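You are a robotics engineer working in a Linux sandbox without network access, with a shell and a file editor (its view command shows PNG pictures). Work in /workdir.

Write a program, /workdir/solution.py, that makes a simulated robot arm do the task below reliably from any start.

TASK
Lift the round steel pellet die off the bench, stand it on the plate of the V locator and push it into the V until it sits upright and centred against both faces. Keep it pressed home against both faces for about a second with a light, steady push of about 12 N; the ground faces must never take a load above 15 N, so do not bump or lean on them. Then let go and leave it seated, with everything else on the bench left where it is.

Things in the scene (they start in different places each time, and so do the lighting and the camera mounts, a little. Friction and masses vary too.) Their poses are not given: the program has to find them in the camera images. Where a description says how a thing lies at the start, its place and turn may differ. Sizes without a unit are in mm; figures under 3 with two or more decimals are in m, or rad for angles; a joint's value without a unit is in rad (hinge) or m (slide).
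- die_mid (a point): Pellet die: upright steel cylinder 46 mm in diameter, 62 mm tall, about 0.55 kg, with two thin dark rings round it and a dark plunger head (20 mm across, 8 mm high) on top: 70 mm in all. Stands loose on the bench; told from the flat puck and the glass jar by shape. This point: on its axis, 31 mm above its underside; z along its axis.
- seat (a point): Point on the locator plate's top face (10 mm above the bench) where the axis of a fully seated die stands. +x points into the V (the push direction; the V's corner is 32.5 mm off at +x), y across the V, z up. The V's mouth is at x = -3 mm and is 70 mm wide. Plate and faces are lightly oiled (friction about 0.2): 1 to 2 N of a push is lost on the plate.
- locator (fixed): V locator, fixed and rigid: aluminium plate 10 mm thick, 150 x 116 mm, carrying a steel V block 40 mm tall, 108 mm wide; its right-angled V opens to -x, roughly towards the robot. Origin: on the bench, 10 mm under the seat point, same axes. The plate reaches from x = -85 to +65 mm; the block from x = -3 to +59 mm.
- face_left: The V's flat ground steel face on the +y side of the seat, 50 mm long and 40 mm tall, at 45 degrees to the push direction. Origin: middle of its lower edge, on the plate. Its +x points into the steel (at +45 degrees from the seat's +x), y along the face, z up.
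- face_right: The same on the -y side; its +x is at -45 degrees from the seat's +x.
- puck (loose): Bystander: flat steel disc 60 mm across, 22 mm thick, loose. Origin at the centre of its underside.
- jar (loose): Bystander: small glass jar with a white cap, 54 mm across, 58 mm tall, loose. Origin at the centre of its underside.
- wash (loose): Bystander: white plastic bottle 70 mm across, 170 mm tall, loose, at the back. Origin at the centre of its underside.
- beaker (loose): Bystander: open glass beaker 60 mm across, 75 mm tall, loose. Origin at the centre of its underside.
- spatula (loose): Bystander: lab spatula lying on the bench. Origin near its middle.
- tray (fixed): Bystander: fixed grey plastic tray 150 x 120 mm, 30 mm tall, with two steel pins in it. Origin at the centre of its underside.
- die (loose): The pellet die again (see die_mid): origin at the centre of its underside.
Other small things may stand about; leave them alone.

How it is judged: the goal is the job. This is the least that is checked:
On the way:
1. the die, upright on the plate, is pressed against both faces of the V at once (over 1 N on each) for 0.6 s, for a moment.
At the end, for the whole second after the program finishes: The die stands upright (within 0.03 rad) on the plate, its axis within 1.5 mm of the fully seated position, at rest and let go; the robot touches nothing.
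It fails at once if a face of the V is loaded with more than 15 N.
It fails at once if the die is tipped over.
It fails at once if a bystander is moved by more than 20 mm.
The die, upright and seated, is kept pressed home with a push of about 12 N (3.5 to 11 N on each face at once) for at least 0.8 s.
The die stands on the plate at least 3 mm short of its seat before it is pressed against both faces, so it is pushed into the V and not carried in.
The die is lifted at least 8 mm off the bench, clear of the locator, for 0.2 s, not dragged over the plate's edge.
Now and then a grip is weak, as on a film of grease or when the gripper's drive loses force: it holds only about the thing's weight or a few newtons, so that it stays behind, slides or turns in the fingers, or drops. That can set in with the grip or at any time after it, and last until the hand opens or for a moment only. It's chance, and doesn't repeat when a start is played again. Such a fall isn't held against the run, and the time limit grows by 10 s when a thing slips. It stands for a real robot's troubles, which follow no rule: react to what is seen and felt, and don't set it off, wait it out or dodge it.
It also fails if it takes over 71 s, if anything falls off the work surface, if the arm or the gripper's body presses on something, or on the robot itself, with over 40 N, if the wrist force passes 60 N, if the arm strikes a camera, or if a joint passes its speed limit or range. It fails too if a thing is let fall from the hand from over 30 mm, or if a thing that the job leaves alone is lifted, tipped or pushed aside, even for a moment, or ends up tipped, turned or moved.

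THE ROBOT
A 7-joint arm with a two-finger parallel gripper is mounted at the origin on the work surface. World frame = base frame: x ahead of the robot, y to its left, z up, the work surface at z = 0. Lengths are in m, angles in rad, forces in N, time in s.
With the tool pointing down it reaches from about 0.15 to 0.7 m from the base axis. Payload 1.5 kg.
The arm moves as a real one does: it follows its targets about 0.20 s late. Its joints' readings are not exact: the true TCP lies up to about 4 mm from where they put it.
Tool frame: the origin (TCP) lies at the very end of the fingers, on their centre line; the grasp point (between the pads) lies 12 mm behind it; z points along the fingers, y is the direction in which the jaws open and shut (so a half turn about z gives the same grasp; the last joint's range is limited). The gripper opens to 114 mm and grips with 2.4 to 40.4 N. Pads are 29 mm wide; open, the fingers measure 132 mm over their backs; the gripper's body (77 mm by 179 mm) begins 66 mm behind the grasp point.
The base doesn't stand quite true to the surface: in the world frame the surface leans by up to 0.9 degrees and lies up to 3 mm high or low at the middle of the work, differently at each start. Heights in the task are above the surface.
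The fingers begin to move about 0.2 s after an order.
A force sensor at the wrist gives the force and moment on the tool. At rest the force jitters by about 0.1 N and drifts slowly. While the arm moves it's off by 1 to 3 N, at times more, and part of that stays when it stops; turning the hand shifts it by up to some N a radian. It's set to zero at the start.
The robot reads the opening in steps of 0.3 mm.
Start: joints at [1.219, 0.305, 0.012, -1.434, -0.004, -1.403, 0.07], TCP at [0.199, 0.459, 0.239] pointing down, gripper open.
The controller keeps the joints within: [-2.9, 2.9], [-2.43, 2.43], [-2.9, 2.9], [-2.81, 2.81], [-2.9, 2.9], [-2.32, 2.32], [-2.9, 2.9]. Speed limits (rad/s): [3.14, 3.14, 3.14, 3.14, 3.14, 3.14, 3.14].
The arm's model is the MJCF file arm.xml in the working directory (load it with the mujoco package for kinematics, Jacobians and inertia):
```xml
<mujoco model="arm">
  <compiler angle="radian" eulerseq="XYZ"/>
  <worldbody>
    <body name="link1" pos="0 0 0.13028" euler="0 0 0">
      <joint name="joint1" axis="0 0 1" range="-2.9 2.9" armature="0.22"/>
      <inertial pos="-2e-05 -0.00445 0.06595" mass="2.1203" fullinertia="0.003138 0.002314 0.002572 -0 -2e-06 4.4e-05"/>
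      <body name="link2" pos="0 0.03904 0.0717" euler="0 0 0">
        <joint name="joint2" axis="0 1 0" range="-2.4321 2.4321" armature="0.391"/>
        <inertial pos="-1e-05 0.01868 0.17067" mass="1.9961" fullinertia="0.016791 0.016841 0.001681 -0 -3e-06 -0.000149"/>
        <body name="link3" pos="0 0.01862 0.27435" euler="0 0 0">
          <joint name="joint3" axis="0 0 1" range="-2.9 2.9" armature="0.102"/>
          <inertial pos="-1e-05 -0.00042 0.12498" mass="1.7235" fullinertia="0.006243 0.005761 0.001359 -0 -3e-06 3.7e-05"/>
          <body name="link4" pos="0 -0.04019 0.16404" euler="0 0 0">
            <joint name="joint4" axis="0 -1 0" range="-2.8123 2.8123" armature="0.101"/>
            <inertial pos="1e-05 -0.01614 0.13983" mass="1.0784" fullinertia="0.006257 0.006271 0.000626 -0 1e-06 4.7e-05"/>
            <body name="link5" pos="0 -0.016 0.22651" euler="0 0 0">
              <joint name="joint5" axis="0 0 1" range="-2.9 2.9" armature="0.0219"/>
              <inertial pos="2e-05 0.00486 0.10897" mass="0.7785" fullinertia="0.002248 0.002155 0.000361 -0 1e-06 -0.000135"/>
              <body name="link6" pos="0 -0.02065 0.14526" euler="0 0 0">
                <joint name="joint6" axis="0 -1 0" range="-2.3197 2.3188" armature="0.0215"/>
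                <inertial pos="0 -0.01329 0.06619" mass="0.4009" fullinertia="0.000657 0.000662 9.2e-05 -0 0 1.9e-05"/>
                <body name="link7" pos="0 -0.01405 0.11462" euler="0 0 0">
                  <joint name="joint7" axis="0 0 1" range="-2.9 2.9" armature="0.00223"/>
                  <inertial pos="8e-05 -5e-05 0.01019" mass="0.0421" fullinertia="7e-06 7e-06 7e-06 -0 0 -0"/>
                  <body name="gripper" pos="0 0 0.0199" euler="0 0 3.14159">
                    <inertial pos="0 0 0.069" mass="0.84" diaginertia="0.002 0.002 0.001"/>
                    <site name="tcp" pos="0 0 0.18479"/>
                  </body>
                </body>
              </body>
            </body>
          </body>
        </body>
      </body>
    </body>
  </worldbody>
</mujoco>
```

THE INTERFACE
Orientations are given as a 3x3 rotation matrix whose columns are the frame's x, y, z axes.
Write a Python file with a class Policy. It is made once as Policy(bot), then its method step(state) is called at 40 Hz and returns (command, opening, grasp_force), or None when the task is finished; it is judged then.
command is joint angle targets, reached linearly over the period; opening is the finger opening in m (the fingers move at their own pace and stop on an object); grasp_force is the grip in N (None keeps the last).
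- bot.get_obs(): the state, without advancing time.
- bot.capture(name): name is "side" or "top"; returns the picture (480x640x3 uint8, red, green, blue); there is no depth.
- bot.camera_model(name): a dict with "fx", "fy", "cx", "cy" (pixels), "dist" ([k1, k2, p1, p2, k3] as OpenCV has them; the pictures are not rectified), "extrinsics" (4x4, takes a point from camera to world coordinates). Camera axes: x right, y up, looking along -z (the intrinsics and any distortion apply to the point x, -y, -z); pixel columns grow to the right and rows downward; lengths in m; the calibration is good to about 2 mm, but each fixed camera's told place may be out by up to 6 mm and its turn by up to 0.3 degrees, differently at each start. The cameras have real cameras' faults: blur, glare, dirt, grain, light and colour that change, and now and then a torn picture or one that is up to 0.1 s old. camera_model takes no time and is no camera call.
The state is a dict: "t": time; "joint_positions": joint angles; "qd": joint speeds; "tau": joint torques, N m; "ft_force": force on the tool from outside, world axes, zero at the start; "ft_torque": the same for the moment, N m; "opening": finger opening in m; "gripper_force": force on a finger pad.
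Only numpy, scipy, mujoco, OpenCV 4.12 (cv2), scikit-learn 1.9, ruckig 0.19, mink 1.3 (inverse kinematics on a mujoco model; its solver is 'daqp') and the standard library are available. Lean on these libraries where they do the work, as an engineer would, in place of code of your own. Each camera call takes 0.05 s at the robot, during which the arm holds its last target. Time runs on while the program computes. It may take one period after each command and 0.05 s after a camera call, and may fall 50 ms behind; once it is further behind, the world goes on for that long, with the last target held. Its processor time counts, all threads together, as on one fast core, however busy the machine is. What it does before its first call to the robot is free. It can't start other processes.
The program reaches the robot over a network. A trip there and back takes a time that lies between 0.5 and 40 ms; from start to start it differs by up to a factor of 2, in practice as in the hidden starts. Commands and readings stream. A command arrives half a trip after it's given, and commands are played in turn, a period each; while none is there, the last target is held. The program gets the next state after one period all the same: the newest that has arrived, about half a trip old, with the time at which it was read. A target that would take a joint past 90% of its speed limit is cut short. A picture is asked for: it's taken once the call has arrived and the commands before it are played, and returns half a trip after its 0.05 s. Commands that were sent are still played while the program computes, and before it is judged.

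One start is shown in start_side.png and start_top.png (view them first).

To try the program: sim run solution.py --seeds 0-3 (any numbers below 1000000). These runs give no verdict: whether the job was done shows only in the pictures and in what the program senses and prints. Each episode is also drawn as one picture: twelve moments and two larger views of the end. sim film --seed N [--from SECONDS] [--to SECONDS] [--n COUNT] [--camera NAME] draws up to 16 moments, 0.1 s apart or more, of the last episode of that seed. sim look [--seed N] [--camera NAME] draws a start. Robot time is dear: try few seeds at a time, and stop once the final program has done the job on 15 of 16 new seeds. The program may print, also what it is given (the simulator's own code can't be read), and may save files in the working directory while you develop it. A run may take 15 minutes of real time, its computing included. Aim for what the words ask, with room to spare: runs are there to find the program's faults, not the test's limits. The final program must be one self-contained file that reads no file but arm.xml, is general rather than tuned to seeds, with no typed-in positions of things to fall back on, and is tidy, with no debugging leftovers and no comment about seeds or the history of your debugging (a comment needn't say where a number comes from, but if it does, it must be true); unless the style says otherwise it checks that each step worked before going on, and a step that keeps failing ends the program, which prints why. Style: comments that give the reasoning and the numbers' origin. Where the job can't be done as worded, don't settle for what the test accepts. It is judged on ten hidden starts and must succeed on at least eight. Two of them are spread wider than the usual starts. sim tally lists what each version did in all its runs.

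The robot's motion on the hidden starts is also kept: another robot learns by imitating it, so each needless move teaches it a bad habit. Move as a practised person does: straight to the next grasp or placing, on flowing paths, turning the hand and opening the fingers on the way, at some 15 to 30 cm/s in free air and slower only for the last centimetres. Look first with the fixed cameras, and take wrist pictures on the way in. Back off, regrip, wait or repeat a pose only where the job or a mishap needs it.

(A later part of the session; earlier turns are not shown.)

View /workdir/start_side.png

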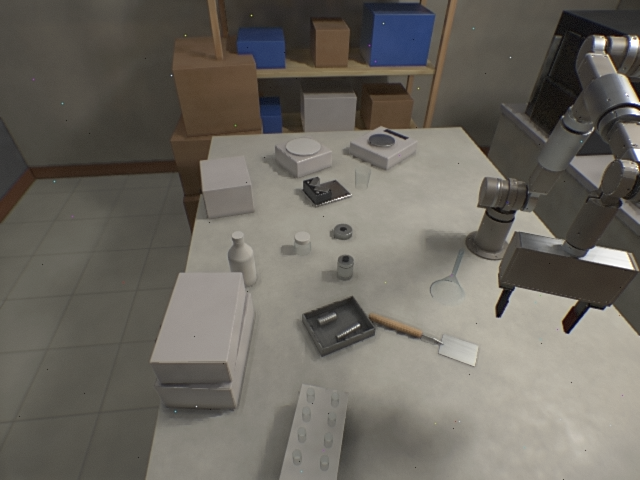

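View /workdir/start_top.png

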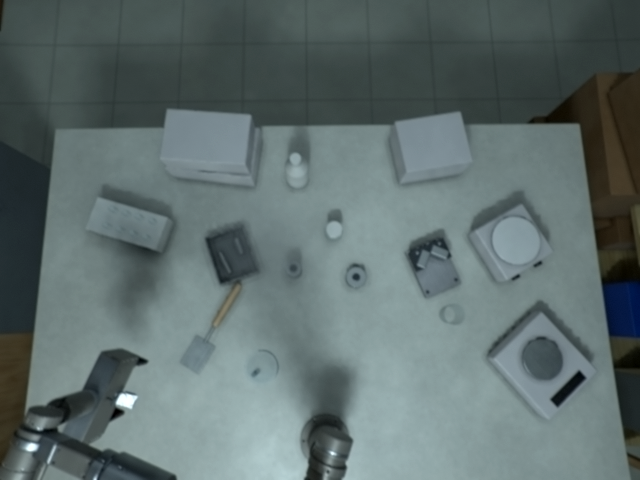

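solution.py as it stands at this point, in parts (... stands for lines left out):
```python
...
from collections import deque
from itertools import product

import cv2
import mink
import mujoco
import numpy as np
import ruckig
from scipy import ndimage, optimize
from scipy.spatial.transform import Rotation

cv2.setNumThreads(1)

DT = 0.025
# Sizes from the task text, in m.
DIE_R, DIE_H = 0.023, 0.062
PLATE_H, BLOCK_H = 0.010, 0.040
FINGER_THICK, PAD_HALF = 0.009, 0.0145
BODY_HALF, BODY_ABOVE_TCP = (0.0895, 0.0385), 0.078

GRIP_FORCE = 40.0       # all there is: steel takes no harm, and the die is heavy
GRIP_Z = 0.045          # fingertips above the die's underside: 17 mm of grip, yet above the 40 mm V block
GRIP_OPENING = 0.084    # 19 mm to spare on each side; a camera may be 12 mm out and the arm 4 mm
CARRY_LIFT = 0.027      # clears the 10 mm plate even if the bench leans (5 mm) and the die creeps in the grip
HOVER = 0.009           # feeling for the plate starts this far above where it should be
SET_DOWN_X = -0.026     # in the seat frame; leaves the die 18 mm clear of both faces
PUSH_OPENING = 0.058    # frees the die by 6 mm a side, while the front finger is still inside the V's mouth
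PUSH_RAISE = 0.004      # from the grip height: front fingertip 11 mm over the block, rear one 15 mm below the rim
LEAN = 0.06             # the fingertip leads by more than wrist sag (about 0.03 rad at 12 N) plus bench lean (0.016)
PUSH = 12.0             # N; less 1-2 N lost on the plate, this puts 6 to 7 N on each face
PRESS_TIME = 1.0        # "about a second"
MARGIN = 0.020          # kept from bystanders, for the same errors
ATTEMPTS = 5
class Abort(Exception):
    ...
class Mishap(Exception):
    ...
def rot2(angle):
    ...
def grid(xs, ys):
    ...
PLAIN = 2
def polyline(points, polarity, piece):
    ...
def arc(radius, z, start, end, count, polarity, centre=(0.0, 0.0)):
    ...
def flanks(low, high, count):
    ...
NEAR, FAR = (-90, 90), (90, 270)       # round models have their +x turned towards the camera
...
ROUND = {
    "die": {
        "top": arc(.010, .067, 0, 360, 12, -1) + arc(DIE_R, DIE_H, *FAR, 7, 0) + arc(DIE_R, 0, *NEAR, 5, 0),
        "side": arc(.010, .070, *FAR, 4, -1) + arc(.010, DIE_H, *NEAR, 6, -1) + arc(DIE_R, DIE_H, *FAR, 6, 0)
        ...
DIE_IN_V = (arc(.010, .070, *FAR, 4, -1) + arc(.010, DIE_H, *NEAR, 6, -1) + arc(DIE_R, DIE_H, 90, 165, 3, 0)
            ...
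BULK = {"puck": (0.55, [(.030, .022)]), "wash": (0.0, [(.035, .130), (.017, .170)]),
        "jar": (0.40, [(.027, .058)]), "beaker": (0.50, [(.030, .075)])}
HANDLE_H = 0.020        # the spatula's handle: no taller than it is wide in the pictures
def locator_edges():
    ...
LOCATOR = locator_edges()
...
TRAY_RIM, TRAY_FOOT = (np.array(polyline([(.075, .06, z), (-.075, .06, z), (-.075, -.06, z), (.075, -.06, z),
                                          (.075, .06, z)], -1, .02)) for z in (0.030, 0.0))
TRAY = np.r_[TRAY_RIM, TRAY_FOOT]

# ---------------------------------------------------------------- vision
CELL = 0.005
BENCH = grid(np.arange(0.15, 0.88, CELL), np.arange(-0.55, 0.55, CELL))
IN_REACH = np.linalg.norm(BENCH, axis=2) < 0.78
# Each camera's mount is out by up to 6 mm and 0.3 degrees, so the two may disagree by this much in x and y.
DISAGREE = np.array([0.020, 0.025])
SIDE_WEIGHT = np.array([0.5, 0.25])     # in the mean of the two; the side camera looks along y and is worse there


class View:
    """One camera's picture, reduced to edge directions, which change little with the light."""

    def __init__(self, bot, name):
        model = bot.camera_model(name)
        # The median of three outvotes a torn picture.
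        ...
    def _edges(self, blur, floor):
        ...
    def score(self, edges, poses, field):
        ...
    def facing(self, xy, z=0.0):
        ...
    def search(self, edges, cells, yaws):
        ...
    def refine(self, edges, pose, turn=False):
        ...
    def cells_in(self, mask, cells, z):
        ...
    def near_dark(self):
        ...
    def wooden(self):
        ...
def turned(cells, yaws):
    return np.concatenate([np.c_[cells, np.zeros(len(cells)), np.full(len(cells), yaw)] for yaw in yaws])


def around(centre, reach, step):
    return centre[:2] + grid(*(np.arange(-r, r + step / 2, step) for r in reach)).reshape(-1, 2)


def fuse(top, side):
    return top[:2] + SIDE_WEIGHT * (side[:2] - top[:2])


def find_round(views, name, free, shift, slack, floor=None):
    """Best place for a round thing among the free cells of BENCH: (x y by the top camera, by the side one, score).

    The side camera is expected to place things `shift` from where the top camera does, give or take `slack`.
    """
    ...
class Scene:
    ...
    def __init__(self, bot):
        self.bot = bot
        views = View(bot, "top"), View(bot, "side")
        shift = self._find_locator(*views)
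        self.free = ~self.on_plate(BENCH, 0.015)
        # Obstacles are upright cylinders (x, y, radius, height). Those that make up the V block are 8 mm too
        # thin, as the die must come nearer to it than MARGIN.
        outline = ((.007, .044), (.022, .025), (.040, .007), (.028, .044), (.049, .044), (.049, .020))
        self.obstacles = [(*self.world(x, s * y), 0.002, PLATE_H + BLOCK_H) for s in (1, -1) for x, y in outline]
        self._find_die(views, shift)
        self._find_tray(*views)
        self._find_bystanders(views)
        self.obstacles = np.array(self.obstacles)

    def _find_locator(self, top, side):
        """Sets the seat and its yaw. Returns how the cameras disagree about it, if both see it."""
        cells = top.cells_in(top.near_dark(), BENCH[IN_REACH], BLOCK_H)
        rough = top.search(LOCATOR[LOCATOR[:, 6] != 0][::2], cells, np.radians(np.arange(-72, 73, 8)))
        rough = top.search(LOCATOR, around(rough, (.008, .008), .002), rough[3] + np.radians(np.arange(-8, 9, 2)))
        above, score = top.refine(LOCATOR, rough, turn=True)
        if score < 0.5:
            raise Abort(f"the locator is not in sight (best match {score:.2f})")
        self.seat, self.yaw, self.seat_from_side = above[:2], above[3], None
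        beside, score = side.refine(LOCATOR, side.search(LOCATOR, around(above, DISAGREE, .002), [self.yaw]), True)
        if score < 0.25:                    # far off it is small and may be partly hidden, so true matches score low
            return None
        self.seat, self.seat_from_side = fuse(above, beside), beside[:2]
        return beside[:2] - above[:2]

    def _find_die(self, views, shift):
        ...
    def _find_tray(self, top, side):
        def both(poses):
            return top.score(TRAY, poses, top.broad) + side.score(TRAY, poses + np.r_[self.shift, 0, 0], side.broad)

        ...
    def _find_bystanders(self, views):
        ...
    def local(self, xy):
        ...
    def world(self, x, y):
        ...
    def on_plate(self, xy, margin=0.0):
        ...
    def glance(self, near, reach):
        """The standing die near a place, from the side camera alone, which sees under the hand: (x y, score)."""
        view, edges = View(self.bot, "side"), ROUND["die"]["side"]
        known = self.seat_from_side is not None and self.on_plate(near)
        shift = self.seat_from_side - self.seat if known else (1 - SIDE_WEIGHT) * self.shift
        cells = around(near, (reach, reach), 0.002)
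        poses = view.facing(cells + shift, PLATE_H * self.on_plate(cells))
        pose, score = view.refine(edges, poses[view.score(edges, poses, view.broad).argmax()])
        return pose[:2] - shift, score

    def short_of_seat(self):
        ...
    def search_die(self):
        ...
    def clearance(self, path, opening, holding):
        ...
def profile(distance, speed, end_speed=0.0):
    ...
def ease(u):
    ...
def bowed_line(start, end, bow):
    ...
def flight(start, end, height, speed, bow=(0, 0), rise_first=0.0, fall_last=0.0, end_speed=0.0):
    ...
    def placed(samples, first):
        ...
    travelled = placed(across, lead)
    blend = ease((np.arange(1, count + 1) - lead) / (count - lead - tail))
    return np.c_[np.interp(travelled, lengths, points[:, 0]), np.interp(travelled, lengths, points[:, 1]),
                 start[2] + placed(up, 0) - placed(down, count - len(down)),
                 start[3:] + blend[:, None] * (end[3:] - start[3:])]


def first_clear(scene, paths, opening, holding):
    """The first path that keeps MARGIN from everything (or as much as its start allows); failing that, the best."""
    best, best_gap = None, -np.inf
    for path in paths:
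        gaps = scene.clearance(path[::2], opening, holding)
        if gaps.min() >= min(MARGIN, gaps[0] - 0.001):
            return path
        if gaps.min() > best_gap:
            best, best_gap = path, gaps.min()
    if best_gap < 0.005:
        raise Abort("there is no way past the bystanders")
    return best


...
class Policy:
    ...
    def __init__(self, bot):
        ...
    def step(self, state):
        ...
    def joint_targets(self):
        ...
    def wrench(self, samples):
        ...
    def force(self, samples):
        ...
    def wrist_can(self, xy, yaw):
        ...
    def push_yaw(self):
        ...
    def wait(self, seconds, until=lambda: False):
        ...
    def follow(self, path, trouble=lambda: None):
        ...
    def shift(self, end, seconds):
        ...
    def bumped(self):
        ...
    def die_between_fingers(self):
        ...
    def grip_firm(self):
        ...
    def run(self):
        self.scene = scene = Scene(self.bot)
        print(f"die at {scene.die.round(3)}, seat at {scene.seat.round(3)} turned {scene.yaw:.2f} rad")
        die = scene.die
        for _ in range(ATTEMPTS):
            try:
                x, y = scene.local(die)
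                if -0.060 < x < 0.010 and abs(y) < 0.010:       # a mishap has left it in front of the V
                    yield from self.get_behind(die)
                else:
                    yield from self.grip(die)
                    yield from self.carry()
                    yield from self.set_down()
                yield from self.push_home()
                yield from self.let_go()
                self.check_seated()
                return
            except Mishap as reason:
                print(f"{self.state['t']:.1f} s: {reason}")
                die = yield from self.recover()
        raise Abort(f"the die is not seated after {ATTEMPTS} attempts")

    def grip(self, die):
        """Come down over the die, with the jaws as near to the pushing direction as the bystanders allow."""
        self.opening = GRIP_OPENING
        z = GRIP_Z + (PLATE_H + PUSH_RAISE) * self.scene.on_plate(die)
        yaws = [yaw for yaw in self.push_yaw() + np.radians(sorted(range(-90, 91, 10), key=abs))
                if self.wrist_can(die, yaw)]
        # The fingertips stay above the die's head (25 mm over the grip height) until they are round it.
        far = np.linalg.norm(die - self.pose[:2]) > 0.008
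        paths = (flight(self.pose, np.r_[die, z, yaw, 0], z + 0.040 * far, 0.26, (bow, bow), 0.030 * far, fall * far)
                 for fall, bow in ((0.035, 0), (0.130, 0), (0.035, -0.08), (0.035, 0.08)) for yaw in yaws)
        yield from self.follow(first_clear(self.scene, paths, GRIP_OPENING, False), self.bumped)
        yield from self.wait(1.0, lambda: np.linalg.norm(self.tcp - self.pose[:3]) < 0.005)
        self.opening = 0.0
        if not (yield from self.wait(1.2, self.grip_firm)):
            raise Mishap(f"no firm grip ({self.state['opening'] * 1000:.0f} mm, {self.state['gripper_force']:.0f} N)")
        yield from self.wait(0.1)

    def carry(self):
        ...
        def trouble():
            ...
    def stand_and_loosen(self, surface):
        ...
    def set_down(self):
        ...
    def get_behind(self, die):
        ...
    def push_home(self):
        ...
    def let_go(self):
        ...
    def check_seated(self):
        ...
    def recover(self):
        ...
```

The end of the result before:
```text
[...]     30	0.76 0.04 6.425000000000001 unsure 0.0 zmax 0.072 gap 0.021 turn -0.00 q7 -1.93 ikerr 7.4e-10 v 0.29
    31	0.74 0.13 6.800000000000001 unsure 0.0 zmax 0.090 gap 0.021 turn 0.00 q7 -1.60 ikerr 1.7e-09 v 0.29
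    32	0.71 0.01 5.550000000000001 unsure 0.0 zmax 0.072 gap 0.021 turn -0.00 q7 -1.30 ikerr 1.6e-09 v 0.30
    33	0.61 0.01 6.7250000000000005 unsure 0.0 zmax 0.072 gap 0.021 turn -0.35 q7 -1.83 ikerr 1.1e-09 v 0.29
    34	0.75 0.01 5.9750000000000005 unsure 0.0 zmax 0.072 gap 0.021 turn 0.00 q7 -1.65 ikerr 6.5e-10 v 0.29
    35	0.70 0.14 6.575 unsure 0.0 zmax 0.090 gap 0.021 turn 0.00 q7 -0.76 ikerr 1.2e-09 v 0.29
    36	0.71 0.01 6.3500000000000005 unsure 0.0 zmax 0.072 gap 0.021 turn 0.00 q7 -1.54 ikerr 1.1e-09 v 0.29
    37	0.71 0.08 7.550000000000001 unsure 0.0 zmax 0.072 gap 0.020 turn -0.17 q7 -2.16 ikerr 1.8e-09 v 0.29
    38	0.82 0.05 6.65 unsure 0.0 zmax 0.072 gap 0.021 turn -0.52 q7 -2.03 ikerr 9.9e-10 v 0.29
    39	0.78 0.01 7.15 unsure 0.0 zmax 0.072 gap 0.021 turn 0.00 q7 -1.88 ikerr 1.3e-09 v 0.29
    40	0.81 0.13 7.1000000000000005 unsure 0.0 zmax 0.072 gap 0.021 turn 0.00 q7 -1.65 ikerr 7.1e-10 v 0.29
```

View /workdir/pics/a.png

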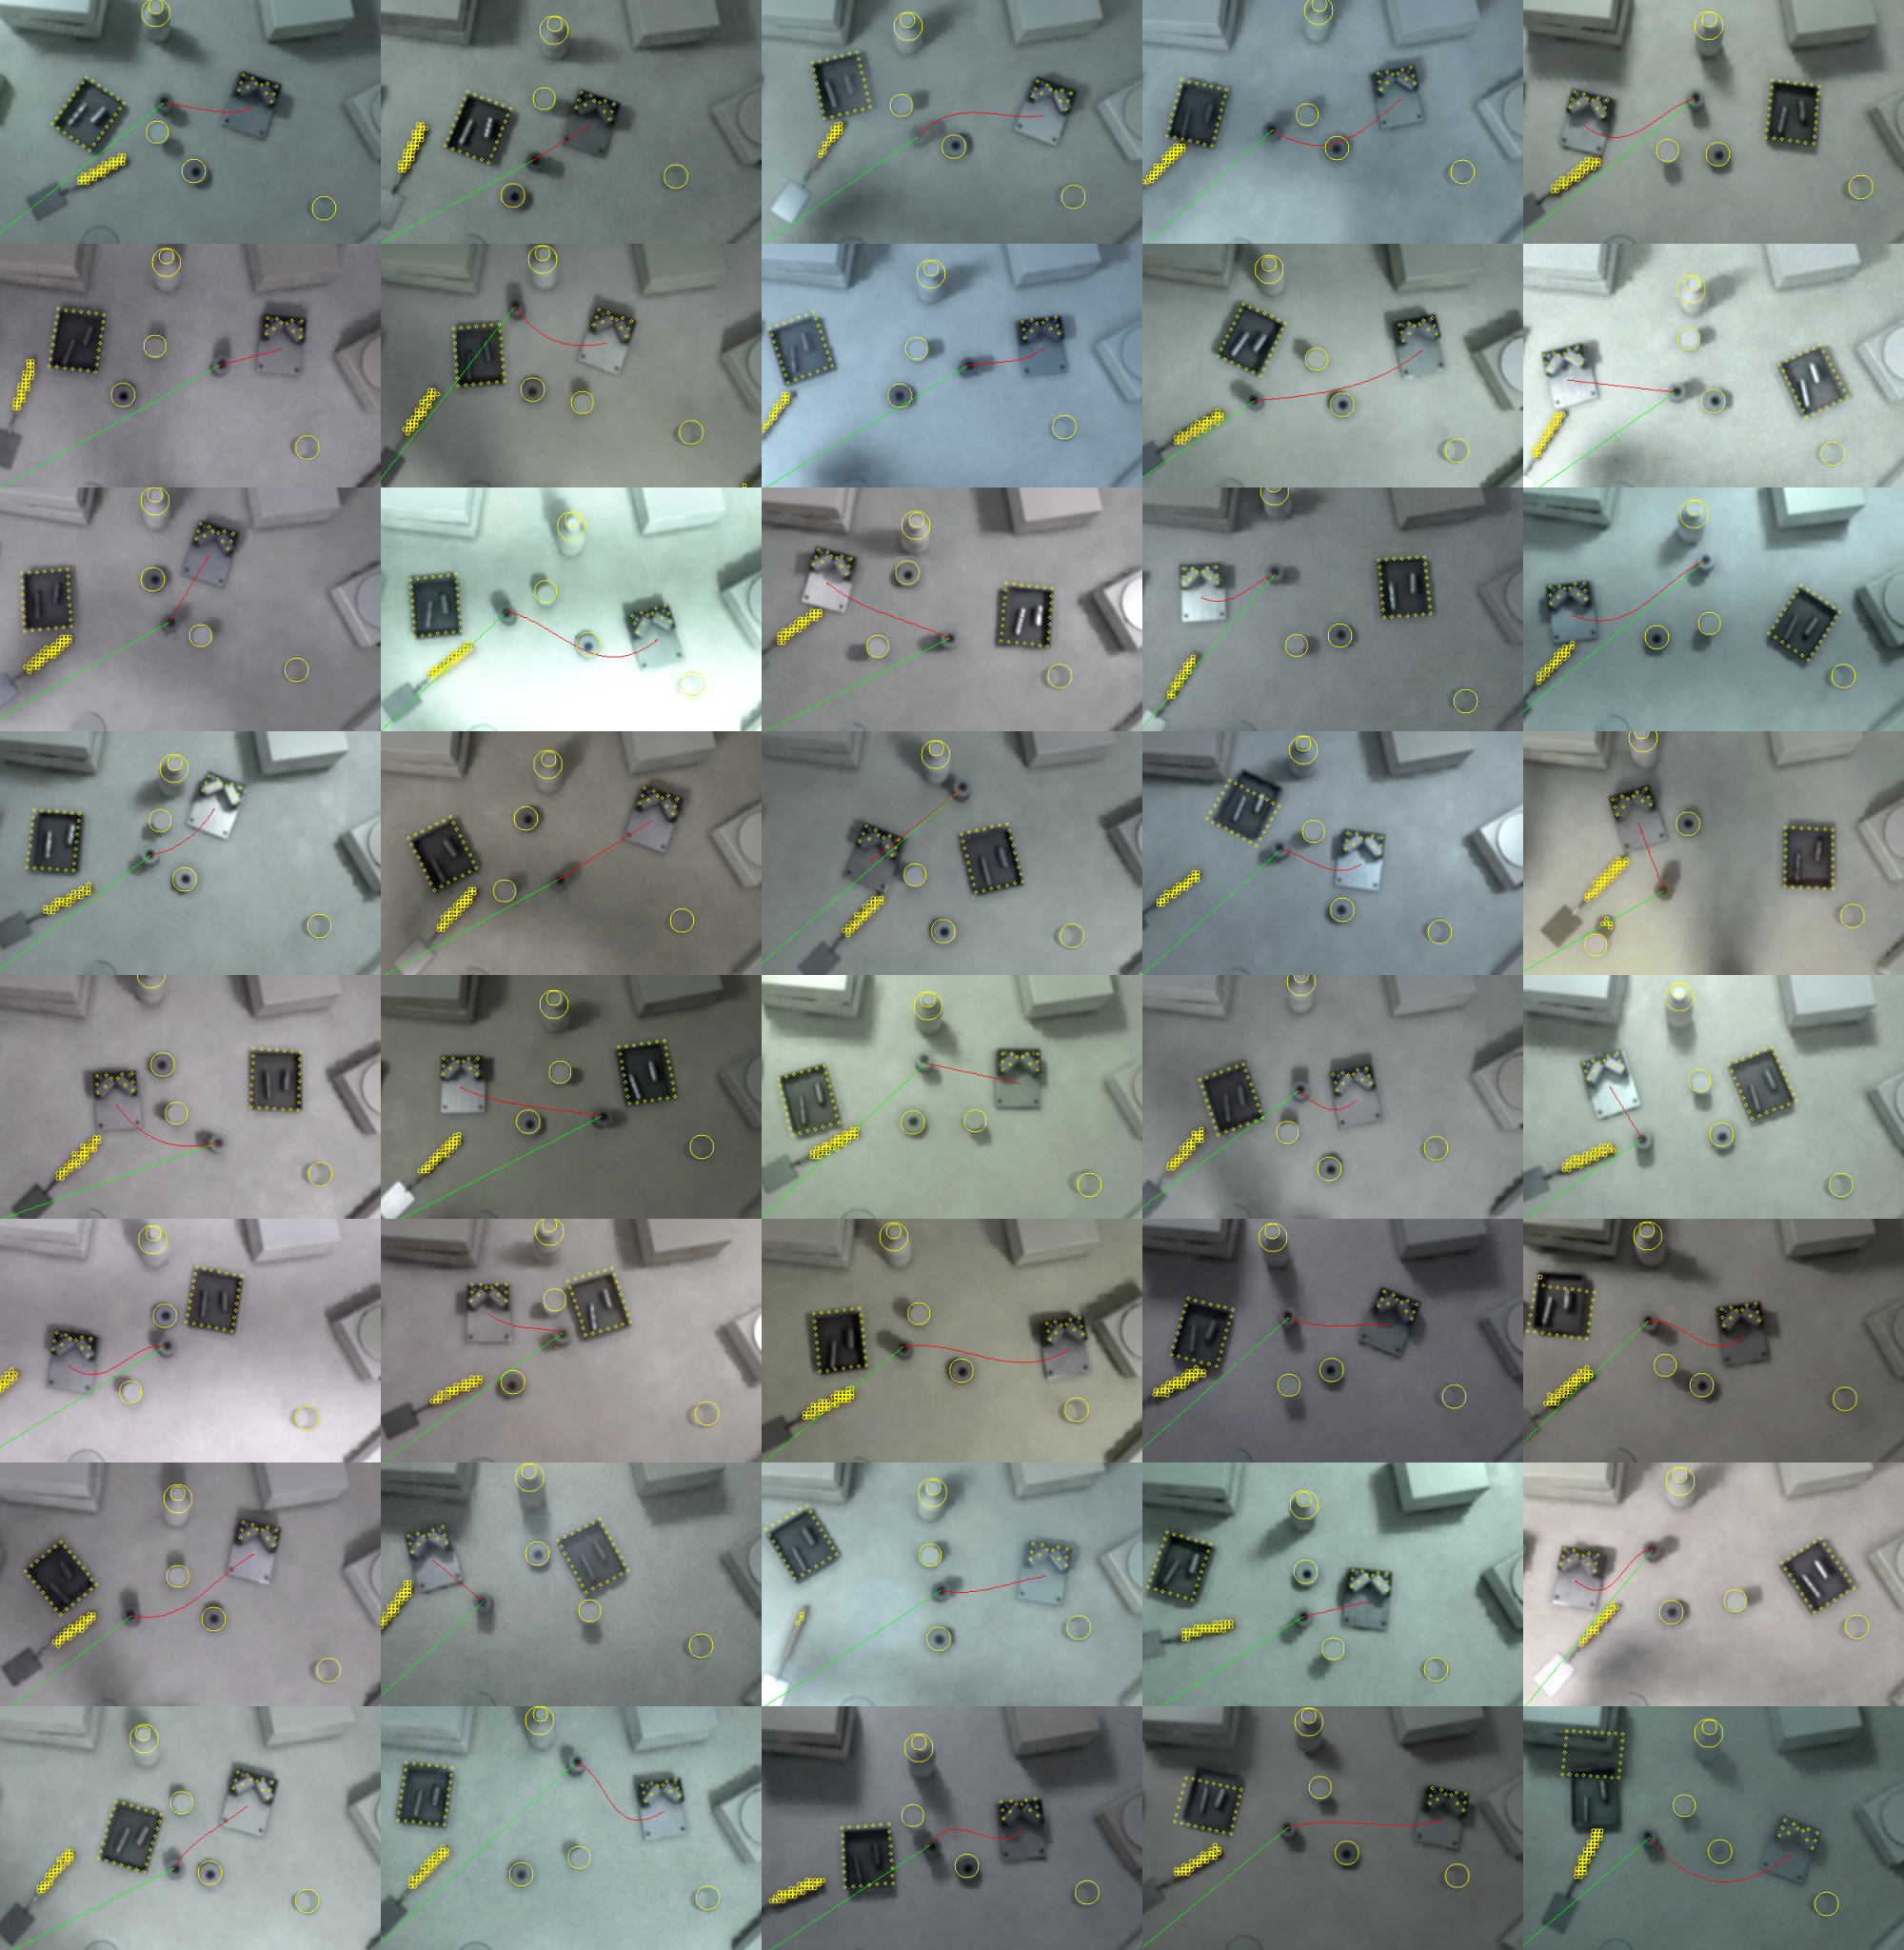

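```bash
cd /workdir; python3 - <<'E'
s=open('solution.py').read()
def R(a,b):
    global s
    assert s.count(a)==1,a
    s=s.replace(a,b)
R('''        # Obstacles are upright cylinders (x, y, radius, height). Those that make up the V block are 8 mm too
        # thin, as the die must come nearer to it than MARGIN.
''','''        # Obstacles are upright cylinders (x, y, radius, height); the V block is a row of them along its outline.
''')
R("s * y), 0.002, PLATE_H","s * y), 0.010, PLATE_H")
R('''def fuse(top, side):
    return top[:2] + SIDE_WEIGHT * (side[:2] - top[:2])
''','''def fuse(top, side):
    """Where the arm will find a thing that the two cameras see at these places."""
    return top[:2] + SIDE_WEIGHT * (side[:2] - top[:2]) + CAMERAS_TO_ARM
''')
R('''worse there
''','''worse there
CAMERAS_TO_ARM = np.array([0.0015, -0.004])     # about the mean offset of the seat as felt from the seat as seen
''')
R("self.seat, self.yaw, self.seat_from_side = above[:2], above[3], None","self.seat, self.yaw, self.seat_from_side = fuse(above, above), above[3], None")
R("if known else (1 - SIDE_WEIGHT) * self.shift","if known else self.shift - fuse(np.zeros(2), self.shift)")
R("from scipy import ndimage, optimize","from scipy import ndimage, optimize, signal")
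R('''def first_clear(''','''def as_followed(path):
    """The path that the hand really takes. It trails its targets by LAG, and so cuts corners."""
    path, keep = np.pad(path - path[0], ((0, 16), (0, 0)), "edge"), LAG / (LAG + DT)
    return signal.lfilter([1 - keep], [1, -keep], path, axis=0)


def first_clear(''')
R("scene.clearance(path[::2], opening","scene.clearance(path[0] + as_followed(path)[::2], opening")
R('''    path, keep = np.pad(path - path[0], ((0, 16), (0, 0)), "edge"), LAG / (LAG + DT)
    return signal.lfilter([1 - keep], [1, -keep], path, axis=0)''','''    travel, keep = np.pad(path - path[0], ((0, 16), (0, 0)), "edge"), LAG / (LAG + DT)
    return path[0] + signal.lfilter([1 - keep], [1, -keep], travel, axis=0)''')
R("path[0] + as_followed(path)","as_followed(path)")
R("DT = 0.025\n","DT, LAG = 0.025, 0.20   # s: the control period, and how late the arm follows\n")
R('''        self.scene = scene = Scene(self.bot)
''','''        self.scene = scene = self.survey()
''')
R('''    def grip(self, die):''','''    def survey(self):
        """Glare and light change from picture to picture, so a failed look is worth repeating."""
        for tries_left in (2, 1, 0):
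            try:
                return Scene(self.bot)
            except Abort:
                if not tries_left:
                    raise

    def grip(self, die):''')
R('''            return top.score(TRAY, poses, top.broad) + side.score(TRAY, poses + np.r_[self.shift, 0, 0], side.broad)''','''            return top.score(TRAY, poses, top.sharp) + side.score(TRAY, poses + np.r_[self.shift, 0, 0], side.sharp)''')
R("[-60:]","[-100:]")
open('solution.py','w').write(s)
E
OMP_NUM_THREADS=1 python3 dev/t3.py | grep -v "die at" | awk '{print NR,$1,$2,$7,$9}' | paste - - - -
cat > dev/retouch.py <<'E'
def run2(s):
    yield from _P.run(s)
    yield from s.get_behind(s.scene.seat)
    yield from s.wait(.6)
    ax=rot2(s.scene.yaw)[:,0];z=s.force(10);rec=[]
    while True:
        p=-(s.force(1)-z)[:2]@ax; x=s.scene.local(s.tcp[:2])[0]-s.state['opening']/2+DIE_R; rec.append((p,x*1e3))
        if p>4: break
        s.pose[:2]+=ax*DT*(.008 if x<-.007 else .003); yield
    print('retouch (N, mm):',' '.join('%.1f@%.2f'%r for r in rec[-70::3]))
    yield from s.let_go()
Policy.run=run2
E
cat solution.py dev/tail.py dev/retouch.py > dev/x.py; sim run dev/x.py --seeds 100-102 | grep -v drawn
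```

View /workdir/pics/a.png

```text
1 1.21 0.03 0.072 0.021	2 1.07 0.01 0.072 0.021	3 0.74 0.05 0.072 0.021	4 0.68 0.28 0.090 0.021
5 0.86 0.54 0.137 0.021	6 0.75 0.01 0.072 0.021	7 0.72 0.07 0.072 0.021	8 0.92 0.04 0.072 0.021
9 0.96 0.31 0.090 0.021	10 1.00 0.02 0.072 0.021	11 1.20 0.01 0.072 0.021	12 0.91 0.46 0.137 0.021
13 1.39 0.10 0.072 0.021	14 1.36 0.09 0.072 0.021	15 1.00 0.45 0.120 0.021	16 0.82 0.01 0.072 0.021
17 0.87 0.01 0.072 0.021	18 1.01 0.34 0.120 0.016	19 0.87 0.06 0.072 0.021	20 0.66 0.01 0.072 0.021
21 0.67 0.04 0.072 0.021	22 0.67 0.15 0.090 0.021	23 0.73 0.05 0.120 0.021	24 1.10 0.14 0.072 0.021
25 0.92 0.01 0.072 0.021	26 0.80 0.39 0.120 0.021	27 0.92 0.04 0.072 0.021	28 0.89 0.40 0.120 0.021
29 0.76 0.02 0.072 0.021	30 0.72 0.30 0.120 0.021	31 0.77 0.15 0.090 0.021	32 0.78 0.01 0.072 0.021
33 0.86 0.01 0.072 0.021	34 0.88 0.02 0.072 0.021	35 0.99 0.42 0.137 0.021	36 0.75 0.01 0.072 0.021
37 0.66 0.41 0.137 0.021	38 0.75 0.15 0.090 0.021	39 0.83 0.11 0.072 0.015	40 1.01 0.13 0.072 0.021
seed 100: ran (24.79 s, 0.47 s of it while the program computed)
  peaks (forces smoothed over 0.04 s; joint_speed as a share of its limit): {'wrist_N': 13.64, 'joint_speed': 0.22}
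  printed:
    die at [ 0.464 -0.055], seat at [ 0.632 -0.308] turned -0.36 rad
    pressed with 11.7 N, -0.6 N of it sideways
    done: the side camera has the die 1.7 mm from its seat
    retouch (N, mm): 0.3@-7.13 -0.1@-6.51 0.1@-5.94 0.4@-5.52 0.1@-5.20 0.2@-4.92 0.3@-4.67 -0.3@-4.44 0.4@-4.20 0.2@-3.98 0.2@-3.75 -0.0@-3.53 0.1@-3.30 -0.1@-3.08 0.2@-2.85 0.3@-2.75 0.6@-2.71 0.9@-2.69 1.2@-2.65 1.6@-2.62 2.2@-2.59 2.9@-2.69 3.3@-2.66 4.1@-2.62
    data/r_631_307.pkl 0.0
seed 101: ran (27.08 s, 0.41 s of it while the program computed)
  peaks (forces smoothed over 0.04 s; joint_speed as a share of its limit): {'wrist_N': 12.29, 'joint_speed': 0.2}
  printed:
    die at [ 0.68  -0.074], seat at [0.517 0.141] turned -0.39 rad
    pressed with 11.4 N, 0.1 N of it sideways
    done: the side camera has the die 1.0 mm from its seat
    retouch (N, mm): -0.2@-3.78 0.1@-3.55 0.1@-3.33 0.0@-3.10 -0.1@-2.88 0.1@-2.65 0.1@-2.42 -0.0@-2.20 0.3@-1.97 0.3@-1.75 0.1@-1.52 0.1@-1.30 0.4@-1.15 0.4@-1.10 0.8@-1.08 1.1@-1.05 1.6@-1.02 1.4@-1.03 1.7@-1.00 2.2@-0.98 2.1@-0.98 2.6@-1.08 3.6@-1.05 4.2@-1.02
    data/r_517_140.pkl 0.0
seed 102: ran (24.14 s, 0.42 s of it while the program computed)
  peaks (forces smoothed over 0.04 s; joint_speed as a share of its limit): {'wrist_N': 12.39, 'joint_speed': 0.22}
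  printed:
    die at [0.553 0.055], seat at [ 0.535 -0.154] turned -0.17 rad
    pressed with 11.3 N, 0.3 N of it sideways
    done: the side camera has the die 1.0 mm from its seat
    retouch (N, mm): -0.2@-9.70 -0.0@-9.10 0.1@-8.50 -0.4@-7.90 -0.0@-7.30 -0.1@-6.70 -0.4@-6.10 -0.0@-5.64 -0.0@-5.30 -0.2@-5.01 -0.1@-4.76 0.0@-4.52 -0.1@-4.29 0.1@-4.06 0.2@-3.99 0.5@-3.96 1.0@-3.93 1.2@-3.89 1.5@-3.84 1.7@-3.74 2.4@-3.83 3.0@-3.81 3.6@-3.78 4.0@-3.76
    data/r_535_153.pkl 0.0
3 run
```

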